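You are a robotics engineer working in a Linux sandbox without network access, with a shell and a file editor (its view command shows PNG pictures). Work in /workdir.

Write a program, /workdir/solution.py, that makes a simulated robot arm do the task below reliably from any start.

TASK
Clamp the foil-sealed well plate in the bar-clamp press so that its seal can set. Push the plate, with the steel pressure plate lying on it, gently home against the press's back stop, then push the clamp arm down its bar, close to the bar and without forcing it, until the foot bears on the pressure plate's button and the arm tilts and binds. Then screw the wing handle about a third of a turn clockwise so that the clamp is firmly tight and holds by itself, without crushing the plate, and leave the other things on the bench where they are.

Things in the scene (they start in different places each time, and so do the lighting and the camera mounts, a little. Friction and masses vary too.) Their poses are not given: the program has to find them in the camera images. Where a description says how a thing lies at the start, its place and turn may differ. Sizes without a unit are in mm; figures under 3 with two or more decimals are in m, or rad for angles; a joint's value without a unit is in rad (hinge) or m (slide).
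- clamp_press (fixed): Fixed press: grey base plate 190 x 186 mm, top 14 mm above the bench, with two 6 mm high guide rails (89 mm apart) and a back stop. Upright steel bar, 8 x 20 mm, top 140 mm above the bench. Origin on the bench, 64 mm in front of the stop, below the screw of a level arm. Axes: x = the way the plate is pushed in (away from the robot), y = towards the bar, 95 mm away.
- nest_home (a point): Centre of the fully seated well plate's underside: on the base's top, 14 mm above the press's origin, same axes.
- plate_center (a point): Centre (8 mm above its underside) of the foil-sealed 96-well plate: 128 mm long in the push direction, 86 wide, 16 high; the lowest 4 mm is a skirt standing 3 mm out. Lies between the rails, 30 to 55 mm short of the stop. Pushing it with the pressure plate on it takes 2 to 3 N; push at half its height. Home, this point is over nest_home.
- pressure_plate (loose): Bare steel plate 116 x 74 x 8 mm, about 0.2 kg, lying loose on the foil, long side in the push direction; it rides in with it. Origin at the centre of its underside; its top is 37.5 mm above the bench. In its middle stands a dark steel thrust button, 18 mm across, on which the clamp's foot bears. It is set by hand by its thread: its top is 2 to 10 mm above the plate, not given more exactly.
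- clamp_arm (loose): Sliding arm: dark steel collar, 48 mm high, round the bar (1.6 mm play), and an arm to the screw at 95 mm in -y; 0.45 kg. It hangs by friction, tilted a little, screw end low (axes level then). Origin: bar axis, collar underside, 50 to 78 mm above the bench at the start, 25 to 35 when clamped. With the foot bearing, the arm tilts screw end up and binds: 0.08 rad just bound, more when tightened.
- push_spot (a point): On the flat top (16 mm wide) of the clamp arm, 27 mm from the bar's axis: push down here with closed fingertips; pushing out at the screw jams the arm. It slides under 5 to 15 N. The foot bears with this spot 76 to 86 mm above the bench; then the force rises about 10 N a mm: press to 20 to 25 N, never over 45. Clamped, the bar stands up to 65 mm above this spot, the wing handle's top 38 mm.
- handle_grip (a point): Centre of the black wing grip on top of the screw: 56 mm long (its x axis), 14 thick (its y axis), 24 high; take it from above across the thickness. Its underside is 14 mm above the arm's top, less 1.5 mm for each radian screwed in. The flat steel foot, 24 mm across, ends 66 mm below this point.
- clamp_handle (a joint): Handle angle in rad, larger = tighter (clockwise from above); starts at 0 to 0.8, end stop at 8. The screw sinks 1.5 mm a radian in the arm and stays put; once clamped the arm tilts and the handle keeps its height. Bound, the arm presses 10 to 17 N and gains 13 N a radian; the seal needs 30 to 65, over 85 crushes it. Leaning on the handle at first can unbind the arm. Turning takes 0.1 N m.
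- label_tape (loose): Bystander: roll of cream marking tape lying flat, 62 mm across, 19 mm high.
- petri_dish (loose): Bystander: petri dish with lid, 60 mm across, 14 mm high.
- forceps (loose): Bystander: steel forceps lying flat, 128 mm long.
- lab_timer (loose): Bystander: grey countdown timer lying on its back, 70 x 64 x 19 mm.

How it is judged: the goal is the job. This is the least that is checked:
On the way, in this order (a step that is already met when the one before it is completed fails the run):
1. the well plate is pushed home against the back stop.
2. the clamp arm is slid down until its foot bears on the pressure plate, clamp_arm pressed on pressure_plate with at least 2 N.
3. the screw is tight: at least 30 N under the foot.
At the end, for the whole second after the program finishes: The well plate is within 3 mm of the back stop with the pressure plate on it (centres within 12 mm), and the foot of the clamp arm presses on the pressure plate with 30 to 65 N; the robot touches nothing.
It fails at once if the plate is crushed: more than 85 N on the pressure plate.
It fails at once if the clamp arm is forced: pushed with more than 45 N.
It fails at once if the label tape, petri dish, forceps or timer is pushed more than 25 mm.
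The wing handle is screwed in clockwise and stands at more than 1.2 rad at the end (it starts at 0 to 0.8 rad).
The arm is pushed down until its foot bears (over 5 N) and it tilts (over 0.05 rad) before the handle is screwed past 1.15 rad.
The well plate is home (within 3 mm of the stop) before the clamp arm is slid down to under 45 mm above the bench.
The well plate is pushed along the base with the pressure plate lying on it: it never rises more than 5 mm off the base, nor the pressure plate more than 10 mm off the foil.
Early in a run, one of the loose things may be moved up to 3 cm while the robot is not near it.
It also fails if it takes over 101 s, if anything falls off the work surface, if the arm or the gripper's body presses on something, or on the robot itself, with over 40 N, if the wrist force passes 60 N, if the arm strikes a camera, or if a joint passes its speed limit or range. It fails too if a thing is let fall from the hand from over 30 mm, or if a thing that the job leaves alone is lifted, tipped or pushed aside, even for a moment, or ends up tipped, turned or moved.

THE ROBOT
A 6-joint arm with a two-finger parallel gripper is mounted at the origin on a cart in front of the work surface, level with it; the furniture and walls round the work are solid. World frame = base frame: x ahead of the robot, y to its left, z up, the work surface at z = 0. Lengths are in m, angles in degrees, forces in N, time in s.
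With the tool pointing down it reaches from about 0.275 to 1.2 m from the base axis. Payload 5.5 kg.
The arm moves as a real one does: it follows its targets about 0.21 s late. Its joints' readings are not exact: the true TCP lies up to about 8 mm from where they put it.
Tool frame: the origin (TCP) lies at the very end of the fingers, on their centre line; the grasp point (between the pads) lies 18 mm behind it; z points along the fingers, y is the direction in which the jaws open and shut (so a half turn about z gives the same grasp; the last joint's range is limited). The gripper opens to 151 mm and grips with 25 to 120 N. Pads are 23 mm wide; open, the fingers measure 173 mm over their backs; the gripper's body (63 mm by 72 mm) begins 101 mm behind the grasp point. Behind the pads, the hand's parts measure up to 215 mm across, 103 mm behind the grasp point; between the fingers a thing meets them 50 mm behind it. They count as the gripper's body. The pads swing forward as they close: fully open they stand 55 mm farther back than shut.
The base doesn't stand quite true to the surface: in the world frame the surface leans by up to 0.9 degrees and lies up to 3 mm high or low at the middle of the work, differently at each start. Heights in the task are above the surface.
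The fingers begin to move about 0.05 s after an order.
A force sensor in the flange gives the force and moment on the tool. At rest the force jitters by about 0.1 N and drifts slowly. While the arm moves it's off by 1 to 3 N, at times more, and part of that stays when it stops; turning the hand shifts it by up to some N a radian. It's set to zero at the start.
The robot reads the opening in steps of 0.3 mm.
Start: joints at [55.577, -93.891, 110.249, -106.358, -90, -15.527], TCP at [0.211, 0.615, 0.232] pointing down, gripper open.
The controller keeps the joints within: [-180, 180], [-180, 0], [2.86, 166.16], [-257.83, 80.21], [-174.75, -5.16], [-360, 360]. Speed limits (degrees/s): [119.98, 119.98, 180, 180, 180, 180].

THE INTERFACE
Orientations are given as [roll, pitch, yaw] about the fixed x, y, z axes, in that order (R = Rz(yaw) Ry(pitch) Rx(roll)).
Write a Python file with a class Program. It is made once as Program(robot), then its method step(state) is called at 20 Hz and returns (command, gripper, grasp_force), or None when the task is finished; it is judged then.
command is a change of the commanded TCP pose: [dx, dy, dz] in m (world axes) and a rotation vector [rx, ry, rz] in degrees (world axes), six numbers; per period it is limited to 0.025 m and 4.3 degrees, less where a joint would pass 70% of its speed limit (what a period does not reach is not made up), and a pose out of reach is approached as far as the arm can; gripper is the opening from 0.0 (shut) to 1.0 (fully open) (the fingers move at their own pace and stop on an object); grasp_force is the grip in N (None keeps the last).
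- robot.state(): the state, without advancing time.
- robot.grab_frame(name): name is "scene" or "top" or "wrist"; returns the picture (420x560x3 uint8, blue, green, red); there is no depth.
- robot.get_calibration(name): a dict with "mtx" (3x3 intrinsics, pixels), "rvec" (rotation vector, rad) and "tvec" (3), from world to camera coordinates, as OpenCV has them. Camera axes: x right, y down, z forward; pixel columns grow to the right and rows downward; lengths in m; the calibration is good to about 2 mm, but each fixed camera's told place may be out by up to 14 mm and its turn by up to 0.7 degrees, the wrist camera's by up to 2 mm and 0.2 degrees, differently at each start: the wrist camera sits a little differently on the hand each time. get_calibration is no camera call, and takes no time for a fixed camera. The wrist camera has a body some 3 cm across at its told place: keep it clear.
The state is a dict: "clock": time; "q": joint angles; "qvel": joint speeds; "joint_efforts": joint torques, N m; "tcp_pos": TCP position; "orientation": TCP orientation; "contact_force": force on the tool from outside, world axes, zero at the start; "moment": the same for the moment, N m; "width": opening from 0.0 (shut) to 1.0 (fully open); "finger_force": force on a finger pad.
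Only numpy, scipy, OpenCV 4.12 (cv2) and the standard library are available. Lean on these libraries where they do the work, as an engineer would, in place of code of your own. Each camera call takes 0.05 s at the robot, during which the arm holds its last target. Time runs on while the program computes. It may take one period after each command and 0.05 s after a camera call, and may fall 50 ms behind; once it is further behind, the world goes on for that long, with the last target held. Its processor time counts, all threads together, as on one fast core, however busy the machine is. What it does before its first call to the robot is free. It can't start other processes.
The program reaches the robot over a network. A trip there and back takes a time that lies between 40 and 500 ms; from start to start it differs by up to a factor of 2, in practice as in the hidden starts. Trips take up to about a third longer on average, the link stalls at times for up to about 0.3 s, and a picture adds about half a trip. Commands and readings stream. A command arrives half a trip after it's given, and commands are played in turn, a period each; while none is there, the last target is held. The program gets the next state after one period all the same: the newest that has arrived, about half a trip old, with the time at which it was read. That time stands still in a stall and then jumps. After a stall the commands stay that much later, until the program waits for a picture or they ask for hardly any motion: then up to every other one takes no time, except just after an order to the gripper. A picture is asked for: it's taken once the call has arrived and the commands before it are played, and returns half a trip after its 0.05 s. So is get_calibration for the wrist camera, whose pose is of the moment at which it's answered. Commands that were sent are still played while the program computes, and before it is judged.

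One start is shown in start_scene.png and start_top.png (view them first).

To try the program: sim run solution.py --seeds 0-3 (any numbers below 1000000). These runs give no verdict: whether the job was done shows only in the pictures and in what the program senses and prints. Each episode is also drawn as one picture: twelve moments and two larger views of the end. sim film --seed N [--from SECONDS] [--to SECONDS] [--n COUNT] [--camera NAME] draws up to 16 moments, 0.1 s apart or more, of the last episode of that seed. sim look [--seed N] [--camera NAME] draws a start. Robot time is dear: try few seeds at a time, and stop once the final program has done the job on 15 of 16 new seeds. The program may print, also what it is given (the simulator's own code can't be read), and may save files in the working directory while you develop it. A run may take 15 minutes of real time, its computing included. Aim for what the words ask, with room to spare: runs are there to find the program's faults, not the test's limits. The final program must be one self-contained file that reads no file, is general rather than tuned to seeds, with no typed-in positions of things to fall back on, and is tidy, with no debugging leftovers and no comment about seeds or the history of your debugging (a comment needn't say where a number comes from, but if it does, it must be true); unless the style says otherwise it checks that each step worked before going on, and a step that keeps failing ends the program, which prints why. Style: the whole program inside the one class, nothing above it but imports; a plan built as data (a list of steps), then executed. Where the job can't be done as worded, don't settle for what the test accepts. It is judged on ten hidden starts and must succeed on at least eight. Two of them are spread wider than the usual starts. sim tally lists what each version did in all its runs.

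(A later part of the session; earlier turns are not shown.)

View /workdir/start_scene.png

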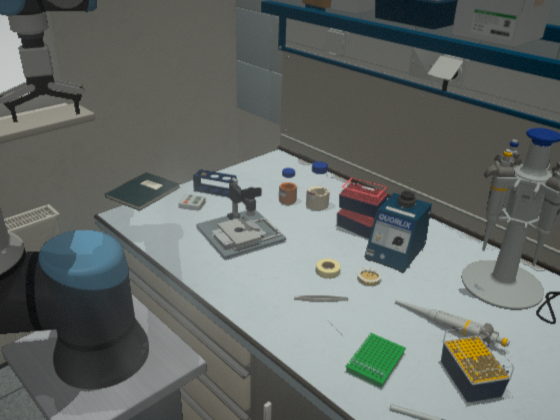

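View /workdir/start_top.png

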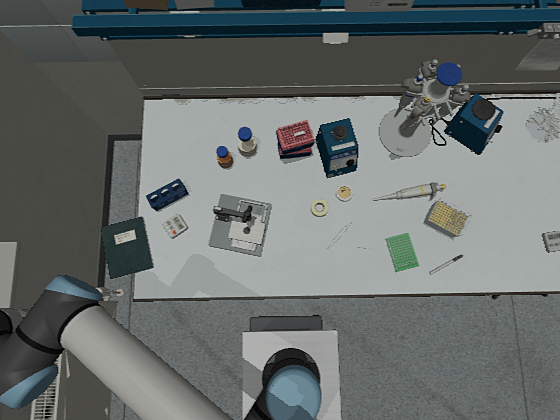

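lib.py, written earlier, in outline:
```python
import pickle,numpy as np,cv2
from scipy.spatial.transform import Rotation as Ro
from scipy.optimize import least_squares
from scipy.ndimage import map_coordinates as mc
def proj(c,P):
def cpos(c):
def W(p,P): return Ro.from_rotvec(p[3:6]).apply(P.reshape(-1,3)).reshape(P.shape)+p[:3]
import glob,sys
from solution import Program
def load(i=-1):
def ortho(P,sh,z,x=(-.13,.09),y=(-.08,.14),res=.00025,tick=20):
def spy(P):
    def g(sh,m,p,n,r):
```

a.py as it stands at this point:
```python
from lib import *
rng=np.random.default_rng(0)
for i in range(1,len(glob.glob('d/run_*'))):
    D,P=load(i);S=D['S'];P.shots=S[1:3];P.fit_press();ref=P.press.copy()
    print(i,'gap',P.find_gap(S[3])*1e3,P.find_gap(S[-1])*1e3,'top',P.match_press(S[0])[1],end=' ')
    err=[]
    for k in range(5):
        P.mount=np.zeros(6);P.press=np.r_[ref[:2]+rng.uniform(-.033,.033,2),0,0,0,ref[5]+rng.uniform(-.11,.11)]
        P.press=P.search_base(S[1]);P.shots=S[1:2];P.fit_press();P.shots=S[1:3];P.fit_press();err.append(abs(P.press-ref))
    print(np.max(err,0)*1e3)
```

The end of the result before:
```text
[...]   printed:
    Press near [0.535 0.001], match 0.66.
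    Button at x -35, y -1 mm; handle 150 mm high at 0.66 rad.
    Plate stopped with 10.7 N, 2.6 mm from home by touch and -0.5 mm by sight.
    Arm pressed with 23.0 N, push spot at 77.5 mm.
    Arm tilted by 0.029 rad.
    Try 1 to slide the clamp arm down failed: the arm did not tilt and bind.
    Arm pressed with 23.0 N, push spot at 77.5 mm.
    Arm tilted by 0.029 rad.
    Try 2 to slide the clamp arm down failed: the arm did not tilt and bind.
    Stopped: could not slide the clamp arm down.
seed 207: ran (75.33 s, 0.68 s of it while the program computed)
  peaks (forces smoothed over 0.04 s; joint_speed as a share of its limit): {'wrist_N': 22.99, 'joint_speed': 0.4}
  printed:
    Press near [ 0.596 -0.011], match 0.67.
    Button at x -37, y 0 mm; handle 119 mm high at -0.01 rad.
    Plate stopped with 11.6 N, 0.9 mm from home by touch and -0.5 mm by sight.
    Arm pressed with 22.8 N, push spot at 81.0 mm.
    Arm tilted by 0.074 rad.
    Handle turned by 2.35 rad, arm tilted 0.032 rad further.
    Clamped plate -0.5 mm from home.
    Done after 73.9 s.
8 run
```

```bash
cd /workdir; ls pics | grep _20; sim film --seed 202 --from 30 --to 41 --n 6 --camera wrist; python3 -c "
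import cv2,glob,numpy as np
im=[cv2.imread(glob.glob(f'pics/film_*_{s}.png')[0])[675:,:600] for s in (200,201,206,202)]
cv2.imwrite('m.png',np.vstack([np.hstack([cv2.resize(i[:300,100:500],None,fx=2.2,fy=2.2,interpolation=2) for i in r]) for r in (im[:2],im[2:])]))"
```

View /workdir/m.png

```text
film_23_200.png
film_23_201.png
film_23_202.png
film_23_203.png
film_23_204.png
film_23_205.png
film_23_206.png
film_23_207.png
picture: /workdir/pics/part_1_202.png
```

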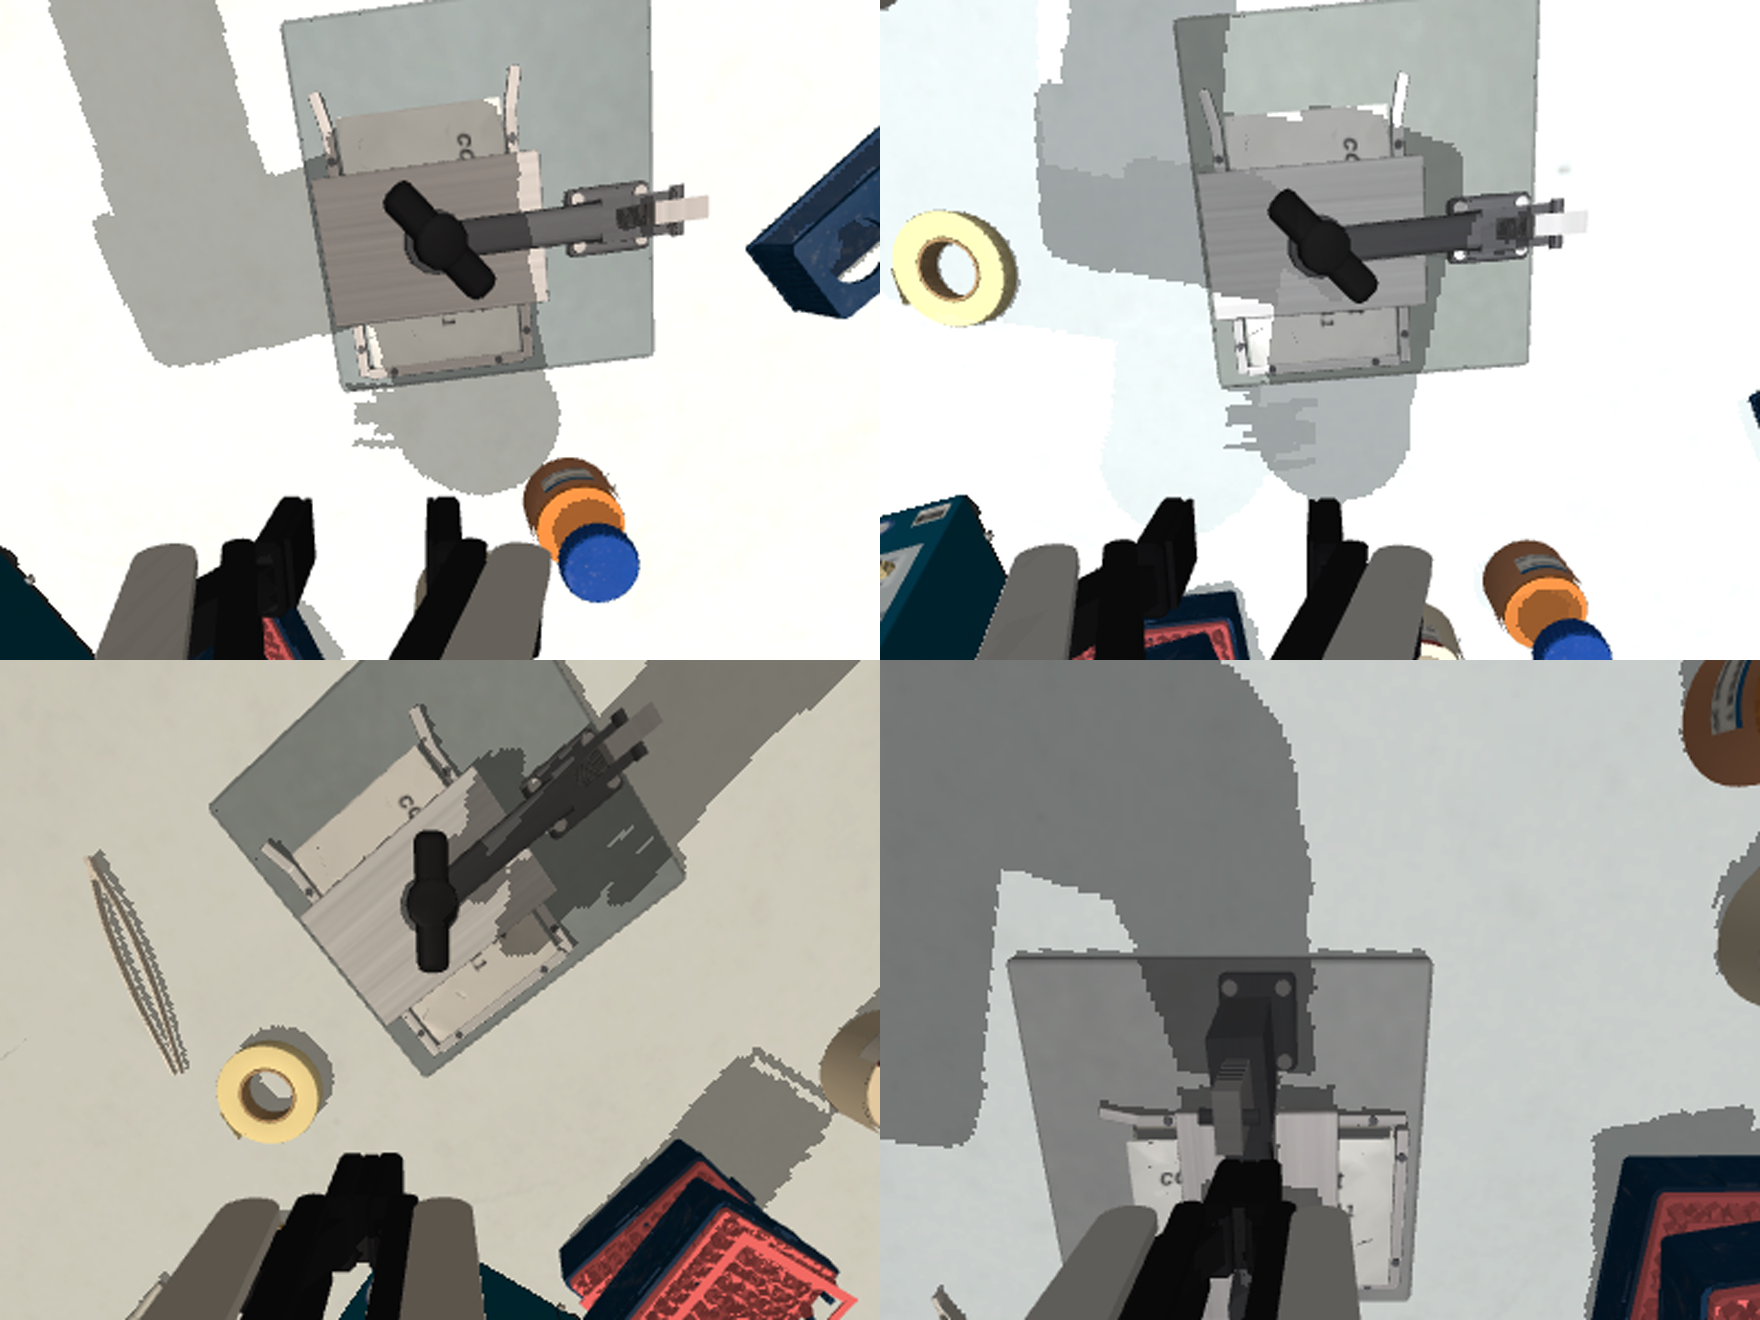

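```bash
cd /workdir; cat > early.py <<'E'

_C=Program
class Program(_C):
    def __init__(s,r):
        super().__init__(r); s.plan=[(a,b,1) for a,b,c in s.plan[:4]]
E
cat solution.py devtail.py early.py > dev.py; sim run dev.py --seeds 202,206
```

View /workdir/pics/part_1_202.png

```text
seed 202: ran (37.34 s, 0.78 s of it while the program computed)
  peaks (forces smoothed over 0.04 s; joint_speed as a share of its limit): {'wrist_N': 56.78, 'joint_speed': 0.39}
  printed:
    Press near [ 0.578 -0.017], match 0.70.
       fit 5.7417 [568.7, -19.9, -6.4, -1.4, 1.2, 93.7, -0.0, -0.0, 0.1, -0.1, -0.1, -0.0] 0.73
       fit 5.7417 [569.0, -20.1, -7.1, 5.0, 5.7, 93.2, -0.0, -0.0, 0.1, 0.4, -0.3, -0.1] 0.81
       fit 9.3 [568.8, -18.5, -6.2, -0.9, 1.7, 92.8, -0.2, 0.9, 0.4, -1.1, -0.3, -0.1] 0.84
       fit 9.3 [568.9, -18.4, -6.5, 6.1, 7.6, 93.3, -0.6, 1.4, 0.6, -0.0, 0.2, 0.1] 0.84
       fit 9.3 [0.2, -1.5, 133.7, 127.0] 0.9
    Button at x -47, y 1 mm; handle 134 mm high at 0.13 rad.
    Plate stopped with 11.1 N, 0.8 mm from home by touch and -0.2 mm by sight.
    Arm pressed with 37.0 N, push spot at 108.7 mm.
    Try 1 to slide the clamp arm down failed: the arm jammed on the bar.
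    Stopped: could not slide the clamp arm down.
    log 1799220908891
seed 206: ran (56.85 s, 0.69 s of it while the program computed)
  peaks (forces smoothed over 0.04 s; joint_speed as a share of its limit): {'wrist_N': 22.66, 'joint_speed': 0.46}
  printed:
    Press near [0.535 0.001], match 0.66.
       fit 5.3583 [539.1, 2.8, -6.2, -1.8, 0.1, -88.1, 0.0, -0.0, 0.1, -0.1, -0.0, -0.0] 0.67
       fit 5.3583 [539.1, 3.2, -6.8, -1.7, -4.0, -87.0, 0.0, -0.0, 0.1, -0.1, 0.2, 0.1] 0.67
       fit 8.625 [540.3, 0.8, -5.0, -2.1, 1.9, -87.4, -0.7, -1.2, -0.4, 1.4, -0.9, -0.2] 0.61
       fit 8.625 [540.8, 0.5, -5.7, -1.4, -5.3, -86.6, -1.3, -1.5, -0.5, 1.9, -0.9, -0.2] 0.62
       fit 8.625 [-1.3, -2.5, 150.4, 662.7] 0.6
    Button at x -35, y -1 mm; handle 150 mm high at 0.66 rad.
    Plate stopped with 10.7 N, 2.6 mm from home by touch and -0.5 mm by sight.
    Arm pressed with 23.0 N, push spot at 77.5 mm.
       fit 54.6167 [1.7, -0.6, 105.1, 648.6] 1.0
    Arm tilted by 0.029 rad.
    Try 1 to slide the clamp arm down failed: the arm did not tilt and bind.
    Stopped: could not slide the clamp arm down.
    log 1799220908909
seed 202 drawn, picture: /workdir/pics/film_25_202.png
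seed 206 drawn, picture: /workdir/pics/film_25_206.png
2 run
```

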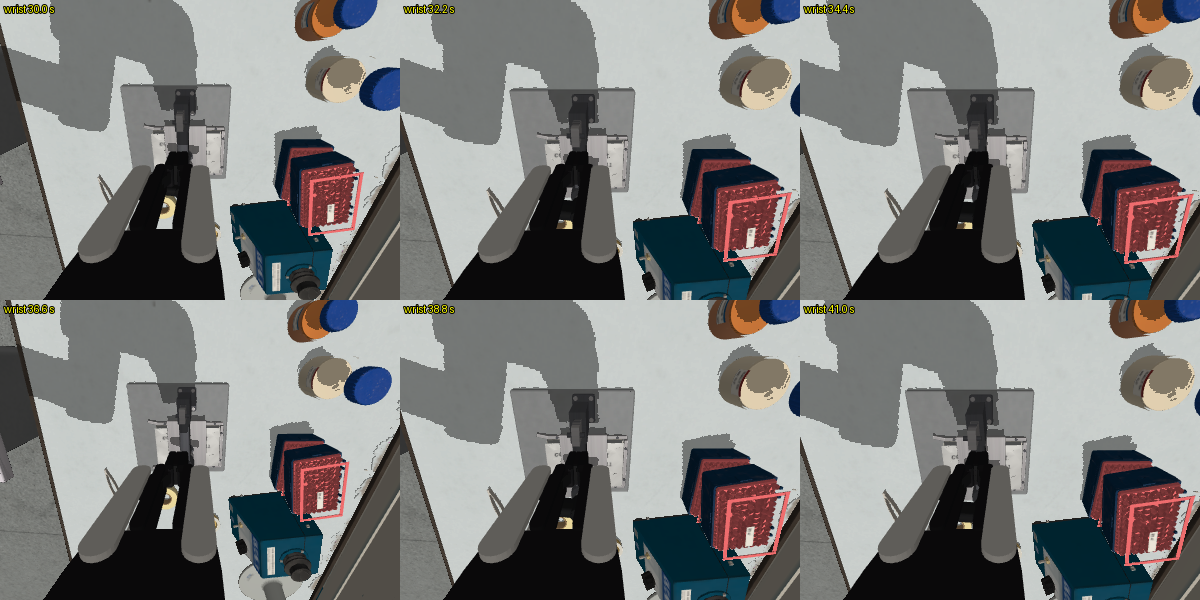

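```bash
cd /workdir; cat > a.py <<'E'
from lib import *
def pr(L):
    for r in L: print('%.2f | %.1f %.1f %.1f | %.1f %.1f %.1f | F %.1f %.1f %.1f | M %.2f %.2f %.3f | w %.1f ff %.1f q %.0f o %.0f'%tuple(r))
D,P=load('1799220908891');L=D['L'];pr(L[(L[:,0]>32)&(L[:,0]<35.5)])
for k in ('1799220172134','1799220172370','1799220908909'):
    D,P=load(k);L=D['L'];i=np.argmax((L[:,0]>28)&(L[:,9]>2.5)&(abs(L[:,5]-57.5)<2)&(L[:,6]<135));print(k);pr(L[i-1:i+10]);pr(L[i+10:i+160:12])
S=D['S'];C=spy(P);P.shots=S[1:3];P.fit_press();a=[draw(c) for c in C[-2:]]
P.find_handle(P.shots,-.04,(.112,.165),.4);b=[draw(c,60) for c in C[-2:]]
cv2.imwrite('m.png',np.vstack([np.hstack(a),np.hstack(b)]))
E
python3 a.py
```

View /workdir/m.png

```text
32.01 | -0.0 57.5 113.0 | 0.0 57.5 116.0 | F 0.0 0.1 -0.0 | M 0.00 0.25 -0.016 | w 0.0 ff 0.0 q -106 o 0
32.06 | -0.0 57.5 112.7 | 0.0 57.5 115.7 | F 0.0 -0.0 0.2 | M -0.01 0.24 -0.010 | w 0.0 ff 0.0 q -106 o 0
32.08 | -0.0 57.5 112.3 | 0.0 57.5 115.5 | F 0.4 -0.2 0.4 | M -0.01 0.25 -0.018 | w 0.0 ff 0.0 q -106 o 0
32.16 | -0.0 57.5 112.0 | 0.0 57.5 115.0 | F 0.5 -0.1 0.0 | M -0.00 0.25 -0.018 | w -0.0 ff 0.0 q -106 o 0
32.20 | -0.0 57.5 111.6 | 0.0 57.5 114.7 | F 0.5 0.3 0.2 | M -0.00 0.25 -0.011 | w -0.0 ff 0.0 q -106 o 0
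32.26 | -0.0 57.5 111.3 | 0.0 57.5 114.3 | F 0.6 -0.1 0.2 | M -0.00 0.24 -0.012 | w -0.0 ff 0.0 q -106 o 0
32.31 | -0.0 57.5 110.9 | 0.0 57.5 113.9 | F 0.2 -0.1 0.2 | M -0.00 0.23 -0.014 | w 0.0 ff 0.0 q -106 o 0
32.36 | -0.0 57.5 110.6 | 0.0 57.5 113.6 | F 0.4 0.2 0.5 | M -0.01 0.25 -0.017 | w 0.0 ff 0.0 q -106 o 0
32.41 | -0.0 57.5 110.2 | 0.0 57.5 113.2 | F 0.4 0.1 0.0 | M -0.00 0.24 -0.016 | w 0.0 ff 0.0 q -106 o 0
32.46 | -0.0 57.5 109.9 | 0.0 57.5 112.9 | F 0.2 -0.1 0.4 | M -0.00 0.24 -0.013 | w 0.0 ff 0.0 q -106 o 0
32.51 | -0.0 57.5 109.5 | 0.0 57.5 112.5 | F -0.1 -0.1 0.5 | M -0.01 0.25 -0.009 | w -0.0 ff 0.0 q -106 o 0
32.56 | -0.0 57.5 109.2 | 0.0 57.5 112.2 | F -0.2 -0.2 0.5 | M 0.00 0.25 -0.010 | w -0.0 ff 0.0 q -106 o 0
32.61 | -0.0 57.5 108.8 | 0.0 57.5 111.8 | F -0.1 -0.2 0.6 | M 0.00 0.25 -0.008 | w 0.0 ff 0.0 q -106 o 0
32.65 | -0.0 57.5 108.5 | 0.0 57.5 111.6 | F -0.2 -0.1 2.0 | M 0.07 0.21 -0.015 | w 0.0 ff 0.8 q -106 o 0
32.71 | -0.0 57.5 108.1 | 0.2 57.5 111.3 | F 0.0 0.2 5.3 | M 0.09 0.25 -0.023 | w 0.0 ff 2.4 q -106 o 0
32.76 | -0.0 57.5 107.8 | 0.4 57.4 111.2 | F -0.8 0.7 7.7 | M 0.21 0.33 -0.025 | w 0.0 ff 3.7 q -106 o 0
32.81 | -0.0 57.5 107.4 | 0.6 57.4 111.0 | F -0.3 0.8 8.4 | M 0.17 0.44 -0.020 | w 0.0 ff 3.9 q -106 o 0
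32.86 | -0.0 57.5 107.1 | 0.7 57.4 110.8 | F -1.6 1.3 12.8 | M 0.69 0.46 -0.043 | w 0.0 ff 6.1 q -106 o 0
32.91 | -0.0 57.5 106.7 | 0.8 57.3 110.6 | F -2.7 1.7 15.2 | M 1.11 0.56 -0.059 | w 0.0 ff 7.3 q -106 o 0
32.96 | -0.0 57.5 106.4 | 0.9 57.3 110.4 | F -4.5 2.3 19.5 | M 1.83 0.70 -0.083 | w 0.0 ff 9.5 q -106 o 0
33.01 | -0.0 57.5 106.4 | 1.0 57.3 110.3 | F -6.1 2.9 23.0 | M 2.37 0.78 -0.096 | w 0.0 ff 11.2 q -106 o 0
33.06 | -0.0 57.6 106.4 | 1.1 57.2 110.1 | F -8.2 3.4 28.0 | M 3.22 0.95 -0.122 | w 0.0 ff 13.5 q -106 o 0
33.09 | -0.1 57.6 106.4 | 1.2 57.2 110.1 | F -9.5 3.5 30.8 | M 3.73 0.93 -0.130 | w 0.0 ff 15.0 q -106 o 0
33.13 | -0.1 57.6 106.4 | 1.3 57.2 109.9 | F -11.2 4.1 34.2 | M 4.35 1.10 -0.152 | w 0.0 ff 16.7 q -106 o 0
33.19 | -0.2 57.6 106.5 | 1.4 57.1 109.8 | F -14.0 4.9 40.2 | M 5.49 1.30 -0.187 | w 0.0 ff 19.5 q -106 o 0
33.25 | -0.2 57.6 106.5 | 1.5 57.1 109.6 | F -16.3 5.6 45.1 | M 6.46 1.44 -0.208 | w 0.0 ff 22.0 q -106 o 0
33.31 | -0.3 57.6 106.6 | 1.6 57.1 109.5 | F -18.3 6.4 49.1 | M 7.22 1.56 -0.227 | w 0.0 ff 23.9 q -106 o 0
33.35 | -0.3 57.7 106.7 | 1.7 57.0 109.5 | F -19.0 6.4 50.8 | M 7.58 1.56 -0.232 | w 0.0 ff 24.8 q -106 o 0
33.41 | -0.4 57.7 106.8 | 1.7 57.0 109.4 | F -19.9 6.6 52.9 | M 7.99 1.64 -0.244 | w 0.0 ff 25.8 q -106 o 0
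33.45 | -0.5 57.7 106.9 | 1.7 57.0 109.4 | F -20.5 6.6 53.3 | M 8.11 1.66 -0.246 | w 0.0 ff 26.1 q -106 o 0
33.50 | -0.6 57.7 107.0 | 1.7 57.0 109.4 | F -20.6 6.7 53.5 | M 8.10 1.63 -0.256 | w 0.0 ff 26.1 q -106 o 0
33.55 | -0.6 57.7 107.1 | 1.7 57.0 109.4 | F -20.2 6.5 52.8 | M 7.95 1.59 -0.254 | w 0.0 ff 25.9 q -106 o 0
33.61 | -0.7 57.8 107.2 | 1.7 57.0 109.4 | F -19.3 6.3 51.6 | M 7.63 1.50 -0.234 | w 0.0 ff 25.3 q -106 o 0
33.66 | -0.8 57.8 107.3 | 1.7 57.0 109.5 | F -18.2 5.9 50.2 | M 7.25 1.41 -0.224 | w 0.0 ff 24.6 q -106 o 0
33.70 | -0.8 57.8 107.4 | 1.6 57.1 109.5 | F -17.3 5.7 48.7 | M 6.89 1.32 -0.222 | w 0.0 ff 23.9 q -106 o 0
33.74 | -0.9 57.8 107.5 | 1.6 57.1 109.5 | F -16.3 5.4 47.5 | M 6.48 1.22 -0.198 | w 0.0 ff 23.2 q -106 o 0
33.81 | -0.9 57.8 107.5 | 1.5 57.1 109.5 | F -14.8 4.6 44.8 | M 5.81 1.07 -0.189 | w 0.0 ff 21.9 q -106 o 0
33.84 | -1.0 57.8 107.6 | 1.5 57.1 109.6 | F -13.9 4.6 43.3 | M 5.47 0.99 -0.177 | w 0.0 ff 21.3 q -106 o 0
33.90 | -1.0 57.9 107.6 | 1.4 57.1 109.6 | F -12.3 4.0 41.1 | M 4.86 0.84 -0.157 | w 0.0 ff 20.1 q -106 o 0
33.96 | -1.0 57.9 107.7 | 1.3 57.1 109.6 | F -10.9 3.5 38.8 | M 4.28 0.71 -0.136 | w 0.0 ff 19.0 q -106 o 0
34.00 | -1.0 57.9 107.7 | 1.3 57.1 109.7 | F -9.9 3.1 37.0 | M 3.91 0.61 -0.137 | w 0.0 ff 18.3 q -106 o 0
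34.05 | -1.0 57.9 107.9 | 1.2 57.1 109.7 | F -8.8 2.9 35.3 | M 3.48 0.50 -0.128 | w 0.0 ff 17.4 q -106 o 0
34.10 | -1.0 57.9 108.1 | 1.2 57.2 109.7 | F -7.8 2.5 33.9 | M 3.09 0.40 -0.114 | w 0.0 ff 16.6 q -106 o 0
34.15 | -1.0 57.9 108.4 | 1.1 57.2 109.8 | F -7.1 2.0 32.5 | M 2.71 0.31 -0.097 | w 0.0 ff 15.9 q -106 o 0
34.20 | -1.0 57.9 108.7 | 1.1 57.2 109.8 | F -5.9 1.8 31.3 | M 2.39 0.22 -0.087 | w 0.0 ff 15.3 q -106 o 0
34.26 | -1.0 57.9 109.1 | 1.0 57.2 109.8 | F -5.6 1.4 29.4 | M 2.06 0.14 -0.070 | w 0.0 ff 14.6 q -106 o 0
34.29 | -1.0 57.9 109.5 | 1.0 57.2 109.8 | F -4.9 1.3 28.7 | M 1.86 0.12 -0.073 | w 0.0 ff 14.2 q -106 o 0
34.35 | -1.0 57.9 109.9 | 0.9 57.2 109.9 | F -3.9 1.1 26.9 | M 1.56 0.05 -0.063 | w 0.0 ff 13.4 q -106 o 0
34.41 | -1.0 57.9 110.3 | 0.9 57.2 109.9 | F -3.3 1.0 24.8 | M 1.19 0.00 -0.050 | w 0.0 ff 12.2 q -106 o 0
34.45 | -1.0 57.9 110.7 | 0.8 57.3 109.9 | F -2.2 0.6 23.1 | M 0.89 -0.04 -0.042 | w 0.0 ff 11.3 q -106 o 0
34.51 | -1.0 57.9 111.0 | 0.2 57.5 109.5 | F 1.0 -0.2 3.0 | M -0.21 -0.08 -0.007 | w 0.0 ff 1.3 q -106 o 0
34.56 | -1.0 57.9 111.3 | -0.5 57.6 109.0 | F -0.1 -1.1 3.0 | M 0.01 -0.42 -0.006 | w 0.0 ff 1.9 q -106 o 0
34.61 | -1.0 57.9 111.5 | -0.7 57.7 109.1 | F 1.0 -0.1 1.6 | M -0.24 0.05 -0.010 | w 0.0 ff 0.8 q -106 o 0
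34.66 | -1.0 57.9 111.6 | -0.8 57.8 109.2 | F 0.4 0.1 0.9 | M -0.06 0.22 -0.010 | w 0.0 ff 0.2 q -106 o 0
34.69 | -1.0 57.9 111.7 | -0.9 57.8 109.3 | F 0.1 0.3 0.5 | M -0.00 0.25 -0.011 | w 0.0 ff 0.0 q -106 o 0
34.76 | -1.1 57.9 113.1 | -1.0 57.9 109.7 | F 0.3 0.2 0.3 | M 0.00 0.25 -0.017 | w 0.0 ff 0.0 q -106 o 0
34.81 | -1.1 57.9 117.1 | -1.0 57.9 110.0 | F 0.2 0.1 0.2 | M -0.00 0.25 -0.017 | w 0.0 ff 0.0 q -106 o 0
34.86 | -1.1 57.9 123.1 | -1.0 57.9 110.4 | F 0.3 0.2 0.1 | M -0.00 0.24 -0.012 | w 0.0 ff 0.0 q -106 o 0
34.90 | -1.2 58.0 130.8 | -1.0 57.9 110.6 | F 0.0 0.3 0.1 | M 0.00 0.24 -0.018 | w -0.0 ff 0.0 q -106 o 0
34.96 | -1.2 58.0 139.5 | -1.0 57.8 111.0 | F 0.2 0.4 0.4 | M -0.01 0.24 -0.006 | w 0.0 ff 0.0 q -106 o 0
35.01 | -1.3 58.1 149.0 | -1.0 57.9 111.2 | F -0.2 0.3 0.1 | M -0.01 0.25 -0.013 | w 0.0 ff 0.0 q -106 o 0
35.06 | -1.4 58.2 158.8 | -1.1 57.9 111.7 | F -0.1 0.1 -0.7 | M -0.01 0.25 -0.025 | w -0.0 ff 0.0 q -106 o 0
35.10 | -1.5 58.2 168.2 | -1.2 57.9 112.7 | F -0.5 0.1 -0.7 | M 0.00 0.25 -0.017 | w -0.0 ff 0.0 q -106 o 0
35.16 | -1.5 58.3 177.0 | -1.3 57.9 115.2 | F -1.0 0.3 -1.3 | M 0.00 0.25 -0.017 | w 0.0 ff 0.0 q -106 o 0
35.21 | -1.6 58.3 184.7 | -1.3 58.0 118.9 | F -1.0 -0.2 -1.5 | M 0.00 0.25 -0.024 | w -0.0 ff 0.0 q -106 o 0
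35.25 | -1.6 58.4 190.7 | -1.3 58.0 123.0 | F -0.6 -0.6 -0.8 | M 0.00 0.25 -0.013 | w -0.0 ff 0.0 q -106 o 0
35.30 | -1.6 58.4 194.7 | -1.3 58.0 129.1 | F 0.3 -0.6 -0.2 | M 0.01 0.25 -0.021 | w 0.0 ff 0.0 q -106 o 0
35.35 | -1.7 58.4 196.1 | -1.2 58.0 136.2 | F -0.1 -0.9 -1.1 | M -0.01 0.24 -0.015 | w 0.0 ff 0.0 q -106 o 0
35.41 | -1.7 58.4 196.1 | -1.1 58.0 145.5 | F -0.2 -0.7 0.2 | M -0.01 0.25 -0.009 | w -0.0 ff 0.0 q -106 o 0
35.46 | -1.7 58.4 196.1 | -1.0 58.0 153.8 | F 0.3 -0.5 -0.7 | M 0.00 0.25 -0.022 | w 0.0 ff 0.0 q -106 o 0
1799220172134
32.88 | 0.0 57.5 115.7 | 0.0 57.5 118.7 | F -0.3 -0.3 0.2 | M 0.04 0.27 -0.006 | w 0.0 ff 0.0 q -97 o 0
32.92 | 0.0 57.5 115.4 | 0.0 57.5 118.4 | F -0.5 -0.4 2.9 | M 0.20 0.18 -0.014 | w 0.0 ff 1.3 q -97 o 0
32.98 | 0.0 57.5 115.0 | 0.2 57.5 118.3 | F -0.5 -0.5 5.3 | M 0.14 0.14 -0.001 | w 0.0 ff 2.5 q -97 o 0
33.01 | 0.0 57.5 114.7 | 0.3 57.5 118.1 | F -0.5 -0.1 4.7 | M 0.03 0.21 -0.011 | w 0.0 ff 2.3 q -97 o 0
33.08 | 0.0 57.5 114.3 | 0.4 57.5 117.7 | F -0.4 0.2 4.9 | M 0.15 0.23 -0.008 | w 0.0 ff 2.2 q -97 o 0
33.12 | 0.0 57.5 114.0 | 0.4 57.5 117.4 | F -0.8 0.3 5.4 | M 0.17 0.20 -0.009 | w 0.0 ff 2.6 q -97 o 0
33.18 | 0.0 57.5 113.6 | 0.4 57.5 117.0 | F -0.4 0.1 4.3 | M 0.13 0.23 -0.014 | w 0.0 ff 2.0 q -97 o 0
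33.23 | 0.0 57.5 113.3 | 0.4 57.5 116.7 | F -0.5 -0.0 5.7 | M 0.18 0.19 -0.023 | w 0.0 ff 2.9 q -97 o 0
33.28 | 0.0 57.5 112.9 | 0.4 57.5 116.3 | F -0.2 0.2 4.5 | M 0.14 0.25 -0.020 | w 0.0 ff 2.0 q -97 o 0
33.33 | 0.0 57.5 112.6 | 0.4 57.5 116.0 | F -0.3 -0.0 4.8 | M 0.14 0.24 -0.008 | w 0.0 ff 2.3 q -97 o 0
33.38 | 0.0 57.5 112.2 | 0.4 57.5 115.7 | F -0.8 -0.1 6.2 | M 0.24 0.18 -0.010 | w 0.0 ff 3.2 q -97 o 0
33.42 | 0.0 57.5 111.9 | 0.4 57.5 115.4 | F -0.4 -0.2 5.4 | M 0.22 0.24 -0.010 | w 0.0 ff 2.4 q -97 o 0
34.03 | 0.0 57.5 107.7 | 0.5 57.5 111.2 | F -1.0 0.2 7.0 | M 0.35 0.24 -0.018 | w 0.0 ff 3.6 q -97 o 0
34.63 | 0.0 57.5 103.5 | 0.5 57.5 107.0 | F -0.7 0.4 6.3 | M 0.36 0.33 -0.027 | w 0.0 ff 3.1 q -97 o 0
35.23 | 0.0 57.5 99.3 | 0.6 57.5 102.8 | F -1.1 0.3 6.9 | M 0.40 0.38 -0.032 | w 0.0 ff 3.2 q -97 o 0
35.83 | 0.0 57.5 95.1 | 0.6 57.5 98.7 | F -0.9 0.4 9.3 | M 0.50 0.37 -0.023 | w 0.0 ff 4.6 q -97 o 0
36.43 | -0.0 57.5 91.8 | 0.6 57.5 94.5 | F -1.7 0.9 8.0 | M 0.47 0.47 -0.035 | w 0.0 ff 3.8 q -97 o 0
37.03 | -0.1 57.6 91.2 | 0.6 57.5 92.3 | F -1.3 0.8 8.8 | M 0.50 0.42 -0.026 | w 0.0 ff 4.3 q -97 o 0
37.63 | -0.1 57.6 90.7 | 0.5 57.5 91.7 | F -0.9 0.5 7.9 | M 0.36 0.43 -0.021 | w 0.0 ff 3.9 q -97 o 0
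38.23 | -0.1 57.6 90.1 | 0.6 57.5 91.2 | F -0.9 0.6 8.8 | M 0.31 0.45 -0.026 | w 0.0 ff 4.2 q -97 o 0
38.83 | -0.1 57.6 89.5 | 0.6 57.5 90.6 | F -1.2 0.6 9.5 | M 0.40 0.44 -0.026 | w 0.0 ff 4.6 q -97 o 0
39.42 | -0.1 57.6 88.7 | -0.1 57.6 89.3 | F -0.1 -0.1 0.5 | M 0.05 0.27 -0.008 | w 0.0 ff 0.0 q -97 o 0
40.03 | -0.1 57.6 87.8 | -0.1 57.6 88.4 | F -0.2 -0.3 0.9 | M 0.04 0.27 -0.007 | w 0.0 ff 0.0 q -97 o 0
40.61 | -0.2 57.6 86.8 | -0.1 57.6 87.5 | F -0.5 -0.4 0.3 | M 0.05 0.26 -0.009 | w -0.0 ff 0.0 q -97 o 0
1799220172370
31.62 | 0.0 57.5 121.8 | 0.0 57.5 124.6 | F -0.7 -0.6 0.3 | M 0.05 0.20 0.006 | w 0.0 ff 0.4 q -85 o 0
31.65 | 0.0 57.5 121.5 | 0.0 57.5 124.5 | F -0.7 -1.0 2.6 | M 0.19 0.05 -0.002 | w 0.0 ff 1.5 q -85 o 0
31.72 | 0.0 57.5 121.1 | 0.3 57.5 124.2 | F -0.3 -0.8 3.9 | M 0.00 -0.04 0.005 | w 0.0 ff 1.9 q -85 o 0
31.76 | 0.0 57.5 120.8 | 0.4 57.5 124.0 | F -0.5 -1.1 3.8 | M 0.10 -0.03 -0.005 | w 0.0 ff 1.8 q -85 o 0
31.82 | 0.0 57.5 120.4 | 0.4 57.5 123.6 | F -0.9 -1.0 5.3 | M 0.19 -0.14 -0.000 | w 0.0 ff 2.8 q -85 o 0
31.87 | 0.0 57.5 120.1 | 0.4 57.5 123.3 | F -0.7 -0.9 4.2 | M 0.14 -0.05 -0.002 | w 0.0 ff 1.9 q -85 o 0
31.93 | 0.0 57.5 119.7 | 0.4 57.5 122.9 | F -0.8 -0.8 5.0 | M 0.15 -0.09 0.001 | w 0.0 ff 2.7 q -85 o 0
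31.97 | 0.0 57.5 119.4 | 0.4 57.5 122.6 | F -0.5 -0.7 5.7 | M 0.17 -0.13 -0.002 | w 0.0 ff 3.0 q -85 o 0
32.02 | 0.0 57.5 119.0 | 0.4 57.5 122.3 | F -0.5 -0.6 4.4 | M 0.11 -0.02 -0.001 | w 0.0 ff 1.9 q -85 o 0
32.07 | 0.0 57.5 118.7 | 0.4 57.5 121.9 | F -0.9 -1.0 4.8 | M 0.14 -0.06 -0.001 | w 0.0 ff 2.5 q -85 o 0
32.12 | 0.0 57.5 118.3 | 0.4 57.5 121.6 | F -1.1 -1.0 6.0 | M 0.25 -0.18 -0.007 | w 0.0 ff 3.2 q -85 o 0
32.16 | 0.0 57.5 118.0 | 0.4 57.5 121.3 | F -0.6 -1.0 4.8 | M 0.21 -0.07 -0.007 | w 0.0 ff 2.3 q -85 o 0
32.77 | 0.0 57.5 113.8 | 0.5 57.5 117.1 | F -1.0 -1.2 5.2 | M 0.26 -0.05 -0.007 | w 0.0 ff 2.7 q -85 o 0
33.37 | 0.0 57.5 109.6 | 0.5 57.5 112.9 | F -0.7 -0.9 5.8 | M 0.29 -0.01 -0.009 | w 0.0 ff 2.9 q -85 o 0
33.94 | 0.0 57.5 105.4 | 0.5 57.6 108.9 | F -1.0 -0.7 7.0 | M 0.35 -0.01 -0.014 | w 0.0 ff 3.5 q -85 o 0
34.56 | 0.0 57.5 101.2 | 0.5 57.6 105.1 | F -0.9 -0.6 7.6 | M 0.43 -0.05 -0.024 | w 0.0 ff 3.7 q -85 o 0
35.17 | 0.0 57.5 97.0 | 0.6 57.6 100.9 | F -1.4 -0.3 8.2 | M 0.47 0.01 -0.012 | w 0.0 ff 4.3 q -85 o 0
35.77 | 0.0 57.5 92.8 | 0.6 57.6 96.7 | F -1.7 -0.1 7.6 | M 0.54 0.09 -0.005 | w 0.0 ff 3.6 q -85 o 0
36.37 | -0.0 57.5 91.5 | 0.6 57.6 92.8 | F -1.7 -0.2 9.1 | M 0.61 0.05 -0.010 | w 0.0 ff 4.5 q -85 o 0
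36.97 | -0.1 57.5 90.9 | 0.6 57.6 92.0 | F -1.6 -0.3 9.0 | M 0.58 0.07 -0.026 | w 0.0 ff 4.3 q -85 o 0
37.57 | -0.1 57.5 90.5 | 0.5 57.6 91.4 | F -0.8 -0.3 7.9 | M 0.33 0.15 -0.020 | w 0.0 ff 4.1 q -85 o 0
38.17 | -0.1 57.5 89.9 | 0.5 57.6 90.9 | F -1.2 -0.0 8.2 | M 0.26 0.16 -0.004 | w 0.0 ff 4.1 q -85 o 0
38.77 | -0.2 57.5 89.3 | 0.5 57.6 90.4 | F -1.0 -0.4 8.2 | M 0.34 0.14 -0.018 | w 0.0 ff 4.3 q -85 o 0
39.38 | -0.2 57.5 88.7 | 0.5 57.6 89.8 | F -0.9 -0.1 8.8 | M 0.31 0.16 -0.019 | w 0.0 ff 4.5 q -85 o 0
1799220908909
31.37 | -0.0 57.5 115.8 | 0.0 57.5 118.5 | F -0.6 0.0 0.2 | M 0.06 0.28 -0.021 | w -0.0 ff 0.1 q -94 o 0
31.41 | -0.0 57.5 115.5 | 0.0 57.5 118.2 | F -0.9 0.1 2.7 | M 0.21 0.17 -0.034 | w 0.0 ff 1.4 q -94 o 0
31.46 | -0.0 57.5 115.1 | 0.2 57.5 118.0 | F -0.4 0.3 3.3 | M -0.02 0.22 -0.022 | w 0.0 ff 1.5 q -94 o 0
31.51 | -0.0 57.5 114.8 | 0.3 57.5 117.8 | F -0.9 -0.0 4.1 | M 0.15 0.19 -0.035 | w 0.0 ff 2.0 q -94 o 0
31.56 | -0.0 57.5 114.4 | 0.3 57.5 117.4 | F -0.4 0.1 3.2 | M 0.12 0.22 -0.020 | w 0.0 ff 1.4 q -94 o 0
31.62 | -0.0 57.5 114.1 | 0.3 57.5 117.0 | F -0.5 -0.1 3.5 | M 0.14 0.18 -0.019 | w 0.0 ff 1.7 q -94 o 0
31.67 | -0.0 57.5 113.7 | 0.3 57.5 116.7 | F -0.6 0.0 3.5 | M 0.12 0.20 -0.022 | w 0.0 ff 1.8 q -94 o 0
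31.70 | -0.0 57.5 113.4 | 0.3 57.5 116.5 | F -0.7 -0.0 3.6 | M 0.11 0.19 -0.018 | w 0.0 ff 1.9 q -94 o 0
31.77 | -0.0 57.5 113.0 | 0.3 57.5 116.0 | F -0.9 -0.2 3.9 | M 0.14 0.19 -0.027 | w 0.0 ff 2.0 q -94 o 0
31.82 | -0.0 57.5 112.7 | 0.3 57.5 115.6 | F -0.8 -0.0 3.6 | M 0.09 0.23 -0.020 | w 0.0 ff 1.4 q -94 o 0
31.87 | -0.0 57.5 112.3 | 0.3 57.5 115.3 | F -0.9 -0.2 4.2 | M 0.12 0.17 -0.013 | w 0.0 ff 2.2 q -94 o 0
31.92 | -0.0 57.5 112.0 | 0.3 57.5 115.0 | F -0.4 -0.2 2.9 | M 0.07 0.21 -0.014 | w 0.0 ff 1.4 q -94 o 0
32.51 | -0.0 57.5 107.8 | 0.3 57.5 110.8 | F -0.6 0.2 3.8 | M 0.15 0.20 -0.009 | w 0.0 ff 1.7 q -94 o 0
33.11 | -0.0 57.5 103.6 | 0.3 57.5 106.6 | F -0.5 -0.1 4.5 | M 0.23 0.15 -0.008 | w 0.0 ff 2.3 q -94 o 0
33.70 | -0.0 57.5 99.4 | 0.3 57.5 102.5 | F -0.3 0.4 3.7 | M 0.20 0.19 0.014 | w 0.0 ff 2.1 q -94 o 0
34.32 | -0.0 57.5 95.2 | 0.3 57.5 98.2 | F -0.6 0.2 4.0 | M 0.22 0.22 -0.016 | w 0.0 ff 1.8 q -94 o 0
34.91 | -0.0 57.5 91.8 | 0.3 57.5 94.0 | F -0.3 -0.0 3.7 | M 0.24 0.22 -0.017 | w 0.0 ff 1.8 q -94 o 0
35.52 | -0.0 57.5 91.0 | 0.4 57.5 91.9 | F -1.0 -0.1 5.2 | M 0.35 0.19 -0.022 | w 0.0 ff 2.4 q -94 o 0
36.11 | -0.0 57.5 90.2 | 0.3 57.5 91.0 | F -0.7 0.1 5.1 | M 0.28 0.15 -0.018 | w 0.0 ff 2.6 q -94 o 0
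36.72 | -0.0 57.5 89.3 | 0.3 57.5 90.2 | F -0.7 0.2 4.7 | M 0.28 0.16 -0.014 | w 0.0 ff 2.3 q -94 o 0
37.32 | -0.0 57.5 88.5 | 0.3 57.5 89.4 | F -0.5 0.1 5.5 | M 0.28 0.17 -0.007 | w 0.0 ff 2.6 q -94 o 0
37.92 | -0.1 57.5 87.7 | 0.3 57.5 88.6 | F -0.4 0.4 4.3 | M 0.19 0.26 -0.004 | w 0.0 ff 1.9 q -94 o 0
38.51 | -0.1 57.5 86.9 | 0.3 57.5 87.8 | F -0.6 0.2 5.2 | M 0.31 0.20 0.004 | w 0.0 ff 2.4 q -94 o 0
39.11 | -0.1 57.5 86.1 | 0.3 57.5 87.0 | F -0.7 0.5 5.5 | M 0.25 0.19 -0.010 | w 0.0 ff 2.6 q -94 o 0
```

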